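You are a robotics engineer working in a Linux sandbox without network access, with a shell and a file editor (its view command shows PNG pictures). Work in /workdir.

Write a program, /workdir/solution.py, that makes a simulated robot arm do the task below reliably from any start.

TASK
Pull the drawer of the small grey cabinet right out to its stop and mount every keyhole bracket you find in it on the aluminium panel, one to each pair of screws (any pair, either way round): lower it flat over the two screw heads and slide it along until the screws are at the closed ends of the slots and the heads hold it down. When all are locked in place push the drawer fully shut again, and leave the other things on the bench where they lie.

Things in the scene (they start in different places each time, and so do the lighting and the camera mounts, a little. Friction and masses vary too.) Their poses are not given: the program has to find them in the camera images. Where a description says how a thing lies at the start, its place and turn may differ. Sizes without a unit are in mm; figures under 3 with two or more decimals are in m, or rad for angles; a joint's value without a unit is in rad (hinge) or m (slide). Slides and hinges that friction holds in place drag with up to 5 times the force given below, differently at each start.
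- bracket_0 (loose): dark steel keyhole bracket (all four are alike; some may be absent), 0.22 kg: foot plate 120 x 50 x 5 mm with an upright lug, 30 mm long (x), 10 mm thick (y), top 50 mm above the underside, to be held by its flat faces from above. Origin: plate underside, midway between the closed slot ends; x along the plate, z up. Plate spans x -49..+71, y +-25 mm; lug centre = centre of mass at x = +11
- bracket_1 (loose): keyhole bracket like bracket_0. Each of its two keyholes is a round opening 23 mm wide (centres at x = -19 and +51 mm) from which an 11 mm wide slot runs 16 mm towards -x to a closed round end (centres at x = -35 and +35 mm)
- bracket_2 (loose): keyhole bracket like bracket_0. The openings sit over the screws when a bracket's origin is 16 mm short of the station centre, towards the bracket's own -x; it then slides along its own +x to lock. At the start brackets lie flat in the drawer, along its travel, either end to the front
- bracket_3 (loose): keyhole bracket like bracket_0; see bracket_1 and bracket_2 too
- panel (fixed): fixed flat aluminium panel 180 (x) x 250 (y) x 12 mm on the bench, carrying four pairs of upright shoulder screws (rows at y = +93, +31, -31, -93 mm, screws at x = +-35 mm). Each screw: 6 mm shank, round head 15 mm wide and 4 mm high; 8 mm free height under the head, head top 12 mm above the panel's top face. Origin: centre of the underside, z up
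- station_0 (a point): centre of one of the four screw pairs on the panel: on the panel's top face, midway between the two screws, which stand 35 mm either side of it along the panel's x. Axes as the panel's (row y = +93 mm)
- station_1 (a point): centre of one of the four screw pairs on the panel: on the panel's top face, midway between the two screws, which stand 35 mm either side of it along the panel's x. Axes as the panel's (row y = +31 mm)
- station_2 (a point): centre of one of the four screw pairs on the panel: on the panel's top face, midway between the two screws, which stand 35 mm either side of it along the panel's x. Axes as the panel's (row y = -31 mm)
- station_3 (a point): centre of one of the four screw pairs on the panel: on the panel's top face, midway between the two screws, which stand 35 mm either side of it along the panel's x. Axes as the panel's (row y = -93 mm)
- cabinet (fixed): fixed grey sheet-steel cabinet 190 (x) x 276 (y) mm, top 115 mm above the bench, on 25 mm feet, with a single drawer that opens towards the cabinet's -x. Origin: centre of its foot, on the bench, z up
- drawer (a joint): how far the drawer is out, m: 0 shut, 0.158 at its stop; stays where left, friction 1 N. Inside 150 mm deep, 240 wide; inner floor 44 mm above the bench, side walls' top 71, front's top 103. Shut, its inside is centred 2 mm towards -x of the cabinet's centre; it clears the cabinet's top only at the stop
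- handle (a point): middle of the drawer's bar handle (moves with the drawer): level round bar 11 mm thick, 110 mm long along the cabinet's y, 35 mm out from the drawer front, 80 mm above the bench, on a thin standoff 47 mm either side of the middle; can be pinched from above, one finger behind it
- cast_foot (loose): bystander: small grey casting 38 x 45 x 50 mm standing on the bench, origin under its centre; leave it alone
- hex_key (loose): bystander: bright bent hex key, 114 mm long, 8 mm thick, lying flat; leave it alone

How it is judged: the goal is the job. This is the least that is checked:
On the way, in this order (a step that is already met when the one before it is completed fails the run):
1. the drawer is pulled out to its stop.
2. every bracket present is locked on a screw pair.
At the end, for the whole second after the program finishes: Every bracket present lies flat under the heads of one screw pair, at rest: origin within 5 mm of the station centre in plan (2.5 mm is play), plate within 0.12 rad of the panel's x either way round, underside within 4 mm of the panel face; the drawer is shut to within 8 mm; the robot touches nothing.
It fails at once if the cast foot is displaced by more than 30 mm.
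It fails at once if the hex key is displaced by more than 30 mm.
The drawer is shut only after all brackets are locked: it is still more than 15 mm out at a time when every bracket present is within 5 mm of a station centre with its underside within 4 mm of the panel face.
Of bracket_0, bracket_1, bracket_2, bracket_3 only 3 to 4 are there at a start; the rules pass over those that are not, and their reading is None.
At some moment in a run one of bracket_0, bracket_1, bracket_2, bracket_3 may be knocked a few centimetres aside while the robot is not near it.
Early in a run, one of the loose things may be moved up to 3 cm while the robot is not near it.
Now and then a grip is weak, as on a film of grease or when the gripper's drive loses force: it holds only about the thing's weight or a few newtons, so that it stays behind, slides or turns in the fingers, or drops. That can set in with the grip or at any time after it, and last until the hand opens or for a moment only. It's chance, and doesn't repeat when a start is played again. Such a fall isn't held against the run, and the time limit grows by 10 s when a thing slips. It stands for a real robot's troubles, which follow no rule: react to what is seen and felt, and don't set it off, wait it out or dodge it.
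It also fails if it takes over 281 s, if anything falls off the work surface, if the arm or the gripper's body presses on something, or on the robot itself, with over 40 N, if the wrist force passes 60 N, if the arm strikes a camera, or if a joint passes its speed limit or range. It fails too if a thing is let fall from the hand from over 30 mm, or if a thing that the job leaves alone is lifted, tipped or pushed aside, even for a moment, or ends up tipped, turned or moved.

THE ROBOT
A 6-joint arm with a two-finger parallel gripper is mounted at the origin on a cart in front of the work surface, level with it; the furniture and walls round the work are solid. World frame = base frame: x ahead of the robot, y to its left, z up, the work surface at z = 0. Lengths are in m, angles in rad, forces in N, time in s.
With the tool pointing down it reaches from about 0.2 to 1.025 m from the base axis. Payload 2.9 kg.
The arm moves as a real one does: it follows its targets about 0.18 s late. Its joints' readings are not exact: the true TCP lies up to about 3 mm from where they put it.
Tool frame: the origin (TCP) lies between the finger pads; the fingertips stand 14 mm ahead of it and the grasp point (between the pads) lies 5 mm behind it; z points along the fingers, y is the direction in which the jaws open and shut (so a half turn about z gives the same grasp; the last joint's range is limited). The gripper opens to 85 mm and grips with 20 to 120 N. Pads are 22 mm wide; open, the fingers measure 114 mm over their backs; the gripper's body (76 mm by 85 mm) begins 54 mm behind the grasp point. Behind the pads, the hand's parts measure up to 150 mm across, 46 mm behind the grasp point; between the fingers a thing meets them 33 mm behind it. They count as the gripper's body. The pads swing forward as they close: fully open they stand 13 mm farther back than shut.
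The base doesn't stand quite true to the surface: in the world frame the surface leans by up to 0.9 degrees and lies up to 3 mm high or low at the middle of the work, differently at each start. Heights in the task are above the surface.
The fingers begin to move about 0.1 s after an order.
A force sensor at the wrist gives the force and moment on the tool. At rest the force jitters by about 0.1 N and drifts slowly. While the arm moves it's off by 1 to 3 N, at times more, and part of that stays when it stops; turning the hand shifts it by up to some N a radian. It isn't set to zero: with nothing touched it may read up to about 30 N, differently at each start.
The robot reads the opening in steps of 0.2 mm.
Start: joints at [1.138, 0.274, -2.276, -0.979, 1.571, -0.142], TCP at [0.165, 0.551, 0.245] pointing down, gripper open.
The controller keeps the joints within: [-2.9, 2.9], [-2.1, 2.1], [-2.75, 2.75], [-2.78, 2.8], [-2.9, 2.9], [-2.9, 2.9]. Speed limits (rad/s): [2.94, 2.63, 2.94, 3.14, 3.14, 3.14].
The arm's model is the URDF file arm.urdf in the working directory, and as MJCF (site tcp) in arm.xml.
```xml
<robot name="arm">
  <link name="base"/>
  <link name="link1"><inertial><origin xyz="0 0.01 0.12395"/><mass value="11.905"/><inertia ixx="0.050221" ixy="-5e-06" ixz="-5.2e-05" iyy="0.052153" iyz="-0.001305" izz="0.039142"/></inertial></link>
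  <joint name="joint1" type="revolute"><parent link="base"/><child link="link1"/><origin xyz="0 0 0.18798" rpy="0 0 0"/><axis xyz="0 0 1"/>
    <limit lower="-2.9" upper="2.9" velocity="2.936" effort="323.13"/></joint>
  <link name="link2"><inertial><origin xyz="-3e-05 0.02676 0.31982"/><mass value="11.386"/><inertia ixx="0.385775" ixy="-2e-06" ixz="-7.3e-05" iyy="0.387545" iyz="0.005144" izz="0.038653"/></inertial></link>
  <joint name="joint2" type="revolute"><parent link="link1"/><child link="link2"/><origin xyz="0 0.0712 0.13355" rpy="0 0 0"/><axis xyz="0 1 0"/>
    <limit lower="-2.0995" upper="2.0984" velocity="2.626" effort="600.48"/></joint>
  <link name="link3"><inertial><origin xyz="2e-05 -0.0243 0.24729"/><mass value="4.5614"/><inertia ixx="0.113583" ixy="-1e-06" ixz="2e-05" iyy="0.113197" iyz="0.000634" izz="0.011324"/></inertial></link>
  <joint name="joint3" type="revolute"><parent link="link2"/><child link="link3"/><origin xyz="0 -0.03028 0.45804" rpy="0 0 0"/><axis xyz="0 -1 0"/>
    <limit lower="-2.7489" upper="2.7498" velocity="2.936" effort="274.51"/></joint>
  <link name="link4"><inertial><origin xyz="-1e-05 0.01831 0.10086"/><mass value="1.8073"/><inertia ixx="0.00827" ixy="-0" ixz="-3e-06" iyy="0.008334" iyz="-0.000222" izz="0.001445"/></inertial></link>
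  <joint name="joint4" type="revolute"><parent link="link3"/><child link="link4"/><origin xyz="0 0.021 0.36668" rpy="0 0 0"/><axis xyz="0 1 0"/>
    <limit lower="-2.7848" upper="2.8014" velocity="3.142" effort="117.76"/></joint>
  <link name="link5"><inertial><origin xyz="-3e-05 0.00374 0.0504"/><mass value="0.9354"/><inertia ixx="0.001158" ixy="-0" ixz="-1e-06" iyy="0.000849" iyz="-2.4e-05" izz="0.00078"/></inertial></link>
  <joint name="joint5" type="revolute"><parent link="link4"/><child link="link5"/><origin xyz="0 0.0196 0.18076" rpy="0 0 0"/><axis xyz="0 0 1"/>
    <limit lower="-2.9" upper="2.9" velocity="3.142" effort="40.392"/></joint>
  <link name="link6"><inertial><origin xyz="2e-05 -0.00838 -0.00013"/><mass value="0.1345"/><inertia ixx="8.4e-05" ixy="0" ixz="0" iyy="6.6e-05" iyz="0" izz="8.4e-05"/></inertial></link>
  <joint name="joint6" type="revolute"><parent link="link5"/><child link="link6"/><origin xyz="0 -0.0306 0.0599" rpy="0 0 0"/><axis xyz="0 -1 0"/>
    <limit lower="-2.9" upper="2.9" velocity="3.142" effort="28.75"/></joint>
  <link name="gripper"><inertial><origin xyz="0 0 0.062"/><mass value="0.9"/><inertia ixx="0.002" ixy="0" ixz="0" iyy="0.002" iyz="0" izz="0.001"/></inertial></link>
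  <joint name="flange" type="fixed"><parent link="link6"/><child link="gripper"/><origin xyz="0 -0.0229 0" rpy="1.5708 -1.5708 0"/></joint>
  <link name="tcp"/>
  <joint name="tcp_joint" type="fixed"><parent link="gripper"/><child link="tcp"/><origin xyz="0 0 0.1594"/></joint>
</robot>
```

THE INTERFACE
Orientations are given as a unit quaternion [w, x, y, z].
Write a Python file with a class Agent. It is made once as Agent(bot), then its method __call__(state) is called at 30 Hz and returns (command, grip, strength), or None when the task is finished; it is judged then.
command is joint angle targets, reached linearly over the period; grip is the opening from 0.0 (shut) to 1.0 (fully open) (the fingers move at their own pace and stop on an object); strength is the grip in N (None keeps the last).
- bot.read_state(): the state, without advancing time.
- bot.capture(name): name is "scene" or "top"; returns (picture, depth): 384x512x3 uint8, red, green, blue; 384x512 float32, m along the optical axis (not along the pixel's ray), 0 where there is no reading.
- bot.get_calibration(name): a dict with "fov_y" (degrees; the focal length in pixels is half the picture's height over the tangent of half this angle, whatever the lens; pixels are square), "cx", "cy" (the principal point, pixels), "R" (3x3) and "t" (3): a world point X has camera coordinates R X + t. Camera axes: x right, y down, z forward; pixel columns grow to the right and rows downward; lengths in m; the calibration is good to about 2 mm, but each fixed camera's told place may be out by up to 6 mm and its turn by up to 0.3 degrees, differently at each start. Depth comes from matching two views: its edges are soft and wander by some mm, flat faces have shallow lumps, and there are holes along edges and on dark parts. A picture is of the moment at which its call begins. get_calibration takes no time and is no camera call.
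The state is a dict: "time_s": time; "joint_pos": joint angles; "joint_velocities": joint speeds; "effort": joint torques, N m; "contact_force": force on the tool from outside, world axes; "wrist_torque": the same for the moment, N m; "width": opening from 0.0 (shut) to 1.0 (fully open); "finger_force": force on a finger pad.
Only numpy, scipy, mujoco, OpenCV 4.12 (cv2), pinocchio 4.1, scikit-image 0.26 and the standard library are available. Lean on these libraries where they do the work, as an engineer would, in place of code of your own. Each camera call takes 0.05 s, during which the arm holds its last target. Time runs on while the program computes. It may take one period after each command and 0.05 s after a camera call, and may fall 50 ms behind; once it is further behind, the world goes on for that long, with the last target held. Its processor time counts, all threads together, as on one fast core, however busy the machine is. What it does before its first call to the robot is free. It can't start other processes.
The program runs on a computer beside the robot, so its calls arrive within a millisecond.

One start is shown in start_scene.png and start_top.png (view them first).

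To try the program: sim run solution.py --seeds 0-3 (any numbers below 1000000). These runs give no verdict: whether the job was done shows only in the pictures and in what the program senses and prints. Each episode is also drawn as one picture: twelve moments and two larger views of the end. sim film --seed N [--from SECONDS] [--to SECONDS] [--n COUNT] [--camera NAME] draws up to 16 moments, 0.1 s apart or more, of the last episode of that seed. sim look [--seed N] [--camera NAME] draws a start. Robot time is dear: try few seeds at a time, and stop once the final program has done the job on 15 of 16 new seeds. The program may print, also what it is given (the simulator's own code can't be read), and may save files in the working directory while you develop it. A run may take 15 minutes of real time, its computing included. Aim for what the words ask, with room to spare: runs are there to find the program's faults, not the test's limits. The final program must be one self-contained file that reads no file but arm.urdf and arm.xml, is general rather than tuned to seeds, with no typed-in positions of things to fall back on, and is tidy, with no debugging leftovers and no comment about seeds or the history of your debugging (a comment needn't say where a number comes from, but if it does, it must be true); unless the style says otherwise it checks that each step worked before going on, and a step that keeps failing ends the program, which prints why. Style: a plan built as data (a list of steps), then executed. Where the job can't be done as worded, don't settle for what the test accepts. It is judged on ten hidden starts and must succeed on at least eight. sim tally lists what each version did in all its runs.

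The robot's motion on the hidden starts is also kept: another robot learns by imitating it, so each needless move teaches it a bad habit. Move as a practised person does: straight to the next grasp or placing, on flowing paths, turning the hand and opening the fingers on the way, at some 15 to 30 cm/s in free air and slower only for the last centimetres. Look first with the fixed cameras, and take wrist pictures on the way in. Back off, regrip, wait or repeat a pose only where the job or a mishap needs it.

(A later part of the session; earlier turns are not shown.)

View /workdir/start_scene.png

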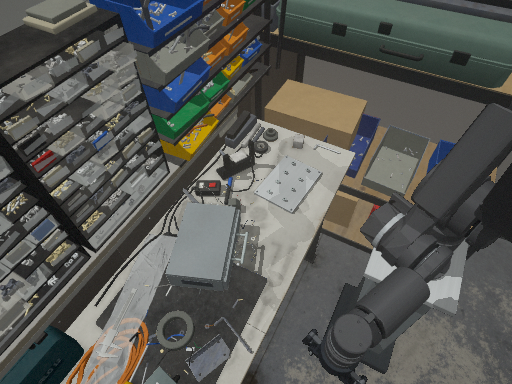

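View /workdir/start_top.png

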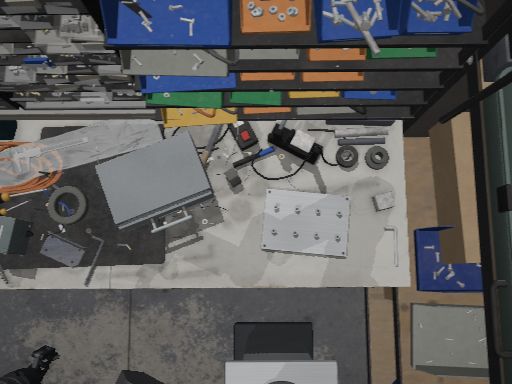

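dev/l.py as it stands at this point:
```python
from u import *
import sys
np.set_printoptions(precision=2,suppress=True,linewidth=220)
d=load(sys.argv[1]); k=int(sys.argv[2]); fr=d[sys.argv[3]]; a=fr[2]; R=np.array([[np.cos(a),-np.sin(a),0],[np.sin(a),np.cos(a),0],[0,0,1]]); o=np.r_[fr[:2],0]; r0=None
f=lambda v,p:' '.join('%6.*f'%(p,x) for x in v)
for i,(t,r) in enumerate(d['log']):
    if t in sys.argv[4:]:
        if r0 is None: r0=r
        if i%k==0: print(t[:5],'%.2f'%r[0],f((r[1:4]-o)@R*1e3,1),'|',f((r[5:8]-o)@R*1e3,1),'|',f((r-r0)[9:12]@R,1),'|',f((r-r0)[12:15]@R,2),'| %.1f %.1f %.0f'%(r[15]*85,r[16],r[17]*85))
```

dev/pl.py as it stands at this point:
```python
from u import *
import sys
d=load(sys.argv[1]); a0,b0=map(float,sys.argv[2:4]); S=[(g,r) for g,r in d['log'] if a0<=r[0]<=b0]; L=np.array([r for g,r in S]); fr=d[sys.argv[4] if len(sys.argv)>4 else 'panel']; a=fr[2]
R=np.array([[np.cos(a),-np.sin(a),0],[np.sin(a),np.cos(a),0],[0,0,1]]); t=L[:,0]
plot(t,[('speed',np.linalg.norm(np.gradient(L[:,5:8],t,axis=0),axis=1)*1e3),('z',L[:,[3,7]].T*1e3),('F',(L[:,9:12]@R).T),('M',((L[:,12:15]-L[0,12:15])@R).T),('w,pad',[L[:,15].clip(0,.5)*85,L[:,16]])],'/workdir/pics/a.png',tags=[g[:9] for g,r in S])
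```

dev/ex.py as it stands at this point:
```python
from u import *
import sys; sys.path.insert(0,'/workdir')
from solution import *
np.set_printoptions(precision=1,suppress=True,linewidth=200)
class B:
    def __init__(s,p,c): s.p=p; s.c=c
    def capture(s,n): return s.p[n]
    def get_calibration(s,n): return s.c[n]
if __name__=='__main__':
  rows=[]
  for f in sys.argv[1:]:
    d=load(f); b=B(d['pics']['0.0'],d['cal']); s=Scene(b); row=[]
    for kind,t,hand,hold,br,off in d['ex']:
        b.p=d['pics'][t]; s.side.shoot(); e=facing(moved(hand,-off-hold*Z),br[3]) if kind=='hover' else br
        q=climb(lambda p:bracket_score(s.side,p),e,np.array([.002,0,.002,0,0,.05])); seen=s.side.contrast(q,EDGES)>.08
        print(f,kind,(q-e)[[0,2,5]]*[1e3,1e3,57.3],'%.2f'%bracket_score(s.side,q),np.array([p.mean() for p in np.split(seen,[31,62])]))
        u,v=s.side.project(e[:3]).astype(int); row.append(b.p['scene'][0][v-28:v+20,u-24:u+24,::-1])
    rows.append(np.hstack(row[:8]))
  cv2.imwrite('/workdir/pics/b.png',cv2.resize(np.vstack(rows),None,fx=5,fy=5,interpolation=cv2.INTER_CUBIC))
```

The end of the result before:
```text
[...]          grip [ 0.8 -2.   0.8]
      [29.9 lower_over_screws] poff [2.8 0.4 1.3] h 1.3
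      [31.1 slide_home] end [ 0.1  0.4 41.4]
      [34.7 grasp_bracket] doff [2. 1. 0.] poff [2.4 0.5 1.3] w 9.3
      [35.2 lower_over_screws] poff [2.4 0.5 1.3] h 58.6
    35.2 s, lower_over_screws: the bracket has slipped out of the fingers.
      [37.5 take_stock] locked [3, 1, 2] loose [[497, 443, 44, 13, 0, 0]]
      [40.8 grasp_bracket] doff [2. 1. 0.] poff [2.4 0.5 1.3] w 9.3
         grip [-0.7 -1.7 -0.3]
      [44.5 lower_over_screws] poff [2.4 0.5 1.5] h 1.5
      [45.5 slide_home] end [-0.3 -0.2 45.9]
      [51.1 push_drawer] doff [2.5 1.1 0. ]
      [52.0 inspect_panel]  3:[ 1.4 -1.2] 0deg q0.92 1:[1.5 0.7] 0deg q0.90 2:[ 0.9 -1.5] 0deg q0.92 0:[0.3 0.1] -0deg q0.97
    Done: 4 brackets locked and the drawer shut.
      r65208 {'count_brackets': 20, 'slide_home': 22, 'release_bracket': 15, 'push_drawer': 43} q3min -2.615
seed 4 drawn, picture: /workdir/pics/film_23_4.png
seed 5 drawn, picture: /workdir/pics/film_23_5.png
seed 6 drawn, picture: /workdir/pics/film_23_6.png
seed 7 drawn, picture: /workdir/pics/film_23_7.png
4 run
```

```bash
cd /workdir; python3 dev/l.py r19027 1 cab push_drawer let_go stand_clear| head -26; python3 dev/l.py r19027 1 cab reach_handle let_go stand_clear| tail -5; python3 dev/l.py r83080 1 cab reach_handle | awk '($2>3.95&&$2<4.5)||($2>5.8&&$2<6.2)||$2>7'; python3 dev/pl.py r65208 47 53 cab; cd dev; python3 - <<'E'
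from ex import *
ims=[]
for f in('r83080','r65208','r3803'):
    d=load(f); b=B(d['pics']['0.0'],d['cal']); s=Scene(b); print(s.cabinet*1e3,s.panel*1e3,(s.lean@s.top.position+s.origin-Camera(b,'top').position)*1e3/.4,s.lean[2]*57); col=[]
    for c in(s.top,s.side):
        uv=c.project(place(s.cabinet,grid((-.17,-.16),(.11,.16),.08,.0005))).astype('f4'); im=cv2.remap(b.p[c.name][0],uv,None,cv2.INTER_CUBIC); cv2.line(im,(210,80),(430,80),(255,0,0)); col.append(im[::-1,::-1,::-1])
    ims.append(np.vstack(col))
cv2.imwrite('/workdir/pics/b.png',np.hstack(ims))
E
```

View /workdir/pics/b.png

View /workdir/pics/a.png

```text
push_ 33.02 -284.8    2.4   80.0 | -287.9    1.7   78.9 |    0.0    0.0    0.0 |   0.00   0.00   0.00 | 25.9 0.0 26
push_ 33.06 -283.8    2.4   80.0 | -287.8    1.7   78.9 |    0.1   -0.0    0.0 |  -0.00  -0.00  -0.00 | 25.9 0.0 26
push_ 33.09 -282.2    2.4   80.0 | -287.7    1.8   79.1 |   -0.2    0.1    0.7 |   0.00  -0.00  -0.00 | 25.9 0.0 26
push_ 33.12 -280.5    2.4   80.0 | -287.6    1.8   79.1 |   -0.2    0.1    0.3 |   0.00   0.02  -0.00 | 25.9 0.0 26
push_ 33.16 -278.8    2.4   80.0 | -287.4    1.9   79.2 |    0.2    0.1   -0.0 |  -0.00   0.02  -0.01 | 25.9 0.0 26
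push_ 33.19 -277.1    2.4   80.0 | -286.6    2.1   79.5 |   -0.4    0.2   -0.1 |  -0.01   0.03   0.00 | 25.9 0.0 26
push_ 33.23 -275.0    2.4   80.0 | -285.5    2.4   79.8 |   -0.6   -0.3   -0.0 |  -0.02   0.04  -0.00 | 25.9 0.1 26
push_ 33.26 -272.1    2.4   80.0 | -284.0    2.8   80.1 |   -6.5   -3.3    3.6 |  -0.43   0.92  -0.09 | 25.9 2.8 26
push_ 33.29 -268.3    2.4   80.0 | -282.7    3.2   80.0 |   -4.2   -9.8    9.9 |  -1.40   0.36  -0.32 | 25.9 4.9 26
push_ 33.33 -263.9    2.4   80.0 | -281.3    3.5   79.8 |   -3.6  -16.0   19.2 |  -2.45  -0.01  -0.56 | 25.9 9.0 26
push_ 33.36 -258.9    2.4   80.0 | -279.5    4.0   79.6 |   -3.7  -18.3   22.9 |  -2.84  -0.18  -0.65 | 25.9 10.8 24
push_ 33.39 -253.9    2.4   80.0 | -277.4    4.0   79.4 |   -4.6  -20.6   31.1 |  -3.08  -0.48  -0.71 | 25.9 14.7 22
push_ 33.42 -248.9    2.4   80.0 | -274.7    3.9   79.2 |   -3.9  -17.3   40.2 |  -2.62  -0.76  -0.60 | 25.9 18.4 19
stand 33.46 -271.4    4.0   79.7 | -271.4    4.0   79.1 |   -5.0  -16.2   42.8 |  -2.50  -0.83  -0.57 | 25.7 19.5 26
stand 33.49 -267.5    4.0   79.8 | -267.5    4.0   79.2 |   -6.6  -12.8   42.2 |  -2.18  -0.70  -0.48 | 24.2 19.4 26
stand 33.52 -267.5    4.0   80.8 | -263.4    4.1   79.5 |   -3.7  -14.5   25.7 |  -2.34  -0.36  -0.50 | 22.1 12.6 26
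stand 33.56 -267.5    4.0   82.7 | -260.5    4.7   80.1 |   -2.1    0.4    0.5 |  -0.15   0.31  -0.03 | 19.7 1.1 26
stand 33.59 -267.5    4.0   85.4 | -259.5    4.9   80.5 |   -0.8    0.6    1.3 |   0.02   0.21  -0.00 | 23.1 0.8 26
stand 33.62 -267.5    4.0   88.9 | -259.7    4.9   80.5 |   -1.6    1.2    1.1 |   0.11   0.32   0.03 | 25.7 0.9 26
stand 33.66 -267.5    4.0   93.2 | -260.3    4.7   80.5 |    0.8    0.2    0.1 |  -0.01  -0.02   0.00 | 25.9 0.0 26
stand 33.69 -267.5    4.0   98.1 | -261.2    4.4   80.7 |    1.1    0.0    1.0 |   0.01  -0.02   0.00 | 25.9 0.0 26
stand 33.73 -267.5    4.0  103.1 | -262.6    4.0   81.2 |    1.3    0.5   -0.1 |   0.00  -0.00   0.00 | 25.9 0.0 26
stand 33.76 -267.5    4.0  108.1 | -264.3    3.5   82.0 |    1.0    0.7   -0.4 |  -0.00   0.01  -0.01 | 25.9 0.0 26
stand 33.79 -267.5    4.0  113.1 | -265.8    3.1   83.8 |    0.4    0.3   -1.1 |  -0.01   0.02  -0.01 | 25.9 0.0 26
stand 33.83 -267.5    4.0  118.1 | -266.8    2.8   86.8 |    0.5    0.8   -1.2 |  -0.01   0.02  -0.00 | 25.9 0.0 26
stand 33.86 -267.5    4.0  123.1 | -267.2    2.7   90.7 |    0.8    1.4   -0.8 |  -0.01   0.01   0.01 | 25.9 0.0 26
reach 38.18 -278.8    2.4   97.2 | -276.8    2.1  110.0 |   -0.8   -0.1   -0.1 |  -0.03   0.04   0.06 | 25.9 0.0 26
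reach 38.22 -278.8    2.4   95.5 | -276.9    2.3  107.9 |   -0.2   -0.4    0.3 |  -0.02   0.03   0.06 | 25.9 0.0 26
reach 38.25 -278.8    2.4   93.8 | -277.2    2.3  105.9 |    0.1    0.1   -0.0 |  -0.02   0.03   0.05 | 25.9 0.0 26
stand 38.28 -277.1    2.4  104.7 | -277.1    2.4  104.0 |   -1.5   -2.6   30.3 |  -0.49  -0.39   0.02 | 26.1 16.0 26
stand 38.32 -276.1    2.6  104.1 | -276.1    2.6  103.5 |   -3.4  -16.4   69.7 |  -3.19  -0.37  -0.22 | 26.1 35.2 26
reach 3.97 -130.0   -0.0   80.0 | -129.9   -0.0   83.3 |    0.5    0.5   -0.2 |   0.05  -0.04   0.45 | 25.9 0.0 26
reach 4.00 -130.0   -0.0   80.0 | -129.8   -0.1   82.5 |   -0.1    0.2    0.1 |   0.03  -0.04   0.45 | 25.9 0.0 26
reach 4.03 -130.0   -0.0   80.0 | -129.8   -0.0   81.8 |   -2.3   -0.3    1.7 |   0.03   0.19   0.43 | 25.9 0.0 26
reach 4.07 -129.9   -0.1   81.8 | -129.9   -0.1   81.2 |  -11.9    0.6    9.3 |   0.04   1.22   0.37 | 25.9 0.0 26
reach 4.10 -129.9   -0.1   82.7 | -129.9   -0.0   80.8 |  -23.1    0.1   20.2 |  -0.05   2.41   0.28 | 25.9 1.5 26
reach 4.13 -129.9   -0.1   84.7 | -129.8   -0.0   80.7 |  -31.0   -0.7   25.6 |  -0.18   3.39   0.22 | 25.9 3.2 26
reach 4.17 -129.9   -0.1   87.4 | -129.8   -0.0   80.7 |  -30.0   -0.5   23.0 |  -0.17   3.39   0.22 | 25.9 3.4 26
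reach 4.20 -129.9   -0.1   90.9 | -129.8   -0.0   80.7 |  -29.8   -0.4   23.0 |  -0.16   3.39   0.24 | 25.9 3.4 26
reach 4.23 -129.9   -0.1   95.2 | -129.8    0.0   80.7 |  -29.7   -2.5   23.3 |  -0.48   3.38   0.14 | 25.9 3.4 26
reach 4.27 -129.9   -0.1  100.1 | -129.8    0.1   80.7 |  -24.9   -3.0   17.3 |  -0.53   2.99   0.13 | 25.9 3.1 26
reach 4.30 -129.9   -0.1  105.1 | -130.0    0.0   80.8 |   -2.5    1.3    3.8 |   0.07   0.32   0.41 | 25.9 1.2 26
reach 4.33 -129.9   -0.1  110.1 | -130.6   -0.1   81.2 |    1.3    0.8   -1.6 |   0.04  -0.02   0.44 | 25.9 0.0 26
reach 4.37 -129.9   -0.1  114.8 | -131.0   -0.1   82.6 |    1.9    1.2   -2.0 |   0.04  -0.02   0.44 | 25.9 0.0 26
reach 4.40 -129.9   -0.1  118.7 | -131.2   -0.1   85.1 |    1.7    1.2   -2.5 |   0.04  -0.02   0.45 | 25.9 0.0 26
reach 4.43 -129.9   -0.1  121.9 | -131.2   -0.1   88.8 |    1.0    1.2   -1.5 |   0.03  -0.03   0.44 | 25.9 0.0 26
reach 4.47 -129.9   -0.1  124.3 | -130.8   -0.0   93.6 |    0.7    0.4   -1.7 |   0.05  -0.02   0.44 | 25.9 0.0 26
reach 5.83 -125.0   -0.0   97.2 | -124.8   -0.0  102.3 |   -0.3   -0.1   -0.3 |   0.02  -0.03   0.45 | 25.9 0.0 26
reach 5.87 -125.0   -0.0   96.3 | -124.8   -0.1  101.5 |    0.2    0.2   -0.4 |   0.03  -0.02   0.46 | 25.9 0.0 26
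reach 5.90 -124.7   -0.0  101.4 | -124.7   -0.0  100.8 |   -3.7   -0.2   11.3 |  -0.03   0.92   0.46 | 26.1 4.4 26
reach 5.93 -124.7   -0.0  102.4 | -124.7   -0.0  100.1 |   -5.2    0.1    9.5 |   0.01   1.13   0.46 | 26.1 3.9 26
reach 5.97 -124.7   -0.0  104.3 | -124.7   -0.1   99.4 |  -10.6    0.5   15.6 |   0.06   2.35   0.46 | 26.1 6.8 26
reach 6.00 -124.7   -0.0  107.0 | -125.0   -0.1   98.8 |   -8.4    1.0    7.9 |   0.14   1.82   0.45 | 26.1 4.5 26
reach 6.03 -124.7   -0.0  110.5 | -124.9   -0.1   98.8 |   -8.1    0.9    7.2 |   0.10   1.80   0.46 | 26.1 4.5 26
reach 6.07 -124.7   -0.0  114.8 | -124.9   -0.0   98.8 |   -8.0    0.9    7.1 |   0.10   1.80   0.46 | 26.1 4.5 26
reach 6.10 -124.7   -0.0  119.7 | -125.0   -0.1   98.7 |   -4.7    1.5    5.6 |   0.21   1.12   0.45 | 26.1 2.8 26
reach 6.13 -124.7   -0.0  124.2 | -125.6   -0.2   98.7 |    1.3    0.3   -1.2 |   0.02  -0.05   0.45 | 26.1 0.0 26
reach 6.17 -124.7   -0.0  128.0 | -126.2   -0.3   99.3 |    0.9    0.3   -2.3 |   0.03  -0.04   0.45 | 25.9 0.0 26
reach 7.03 -120.0   -0.0  111.1 | -119.4    0.0  116.5 |   -0.2    0.5    0.0 |   0.04  -0.03   0.44 | 25.9 0.0 26
reach 7.07 -120.0   -0.0  110.3 | -119.2    0.0  116.0 |   -0.1    0.4    0.2 |   0.03  -0.03   0.45 | 25.9 0.0 26
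reach 7.10 -120.0   -0.0  109.5 | -119.1    0.0  115.4 |   -0.2    0.3    0.1 |   0.03  -0.04   0.44 | 25.9 0.0 26
reach 7.13 -120.0   -0.0  108.6 | -119.0   -0.0  114.6 |   -0.0    0.1    0.8 |   0.03  -0.03   0.44 | 25.9 0.3 26
reach 7.17 -118.7    0.1  114.9 | -118.7    0.1  114.3 |  -12.0   -2.7   26.4 |  -0.41   1.59   0.39 | 25.9 13.5 26
reach 7.20 -118.3    0.1  114.7 | -118.3    0.1  114.1 |  -26.6   -5.6   40.5 |  -0.96   4.08   0.33 | 25.9 20.5 26
reach 7.23 -118.0    0.1  114.4 | -118.0    0.1  113.8 |  -37.8   -7.4   56.4 |  -1.34   5.81   0.31 | 25.9 28.6 26
[665.2 360.    0.  277.1   0.    0. ] [500.6 -22.4   0.  -46.6   0.    0. ] [ 5.9 -0.1  0. ] [ 0.1  0.3 57. ]
[662.9 395.5   0.  248.2   0.    0. ] [551.5  -9.7   0.  244.6   0.    0. ] [-7.8  1.9 -0.1] [ 1.1  1.  57. ]
[675.6 386.    0.  254.6   0.    0. ] [ 577.  -102.2    0.  -225.6    0.     0. ] [ 7.2 -2.9  0. ] [ 0.5  1.  57. ]
Exception ignored on flushing sys.stdout:
BrokenPipeError: [Errno 32] Broken pipe
```

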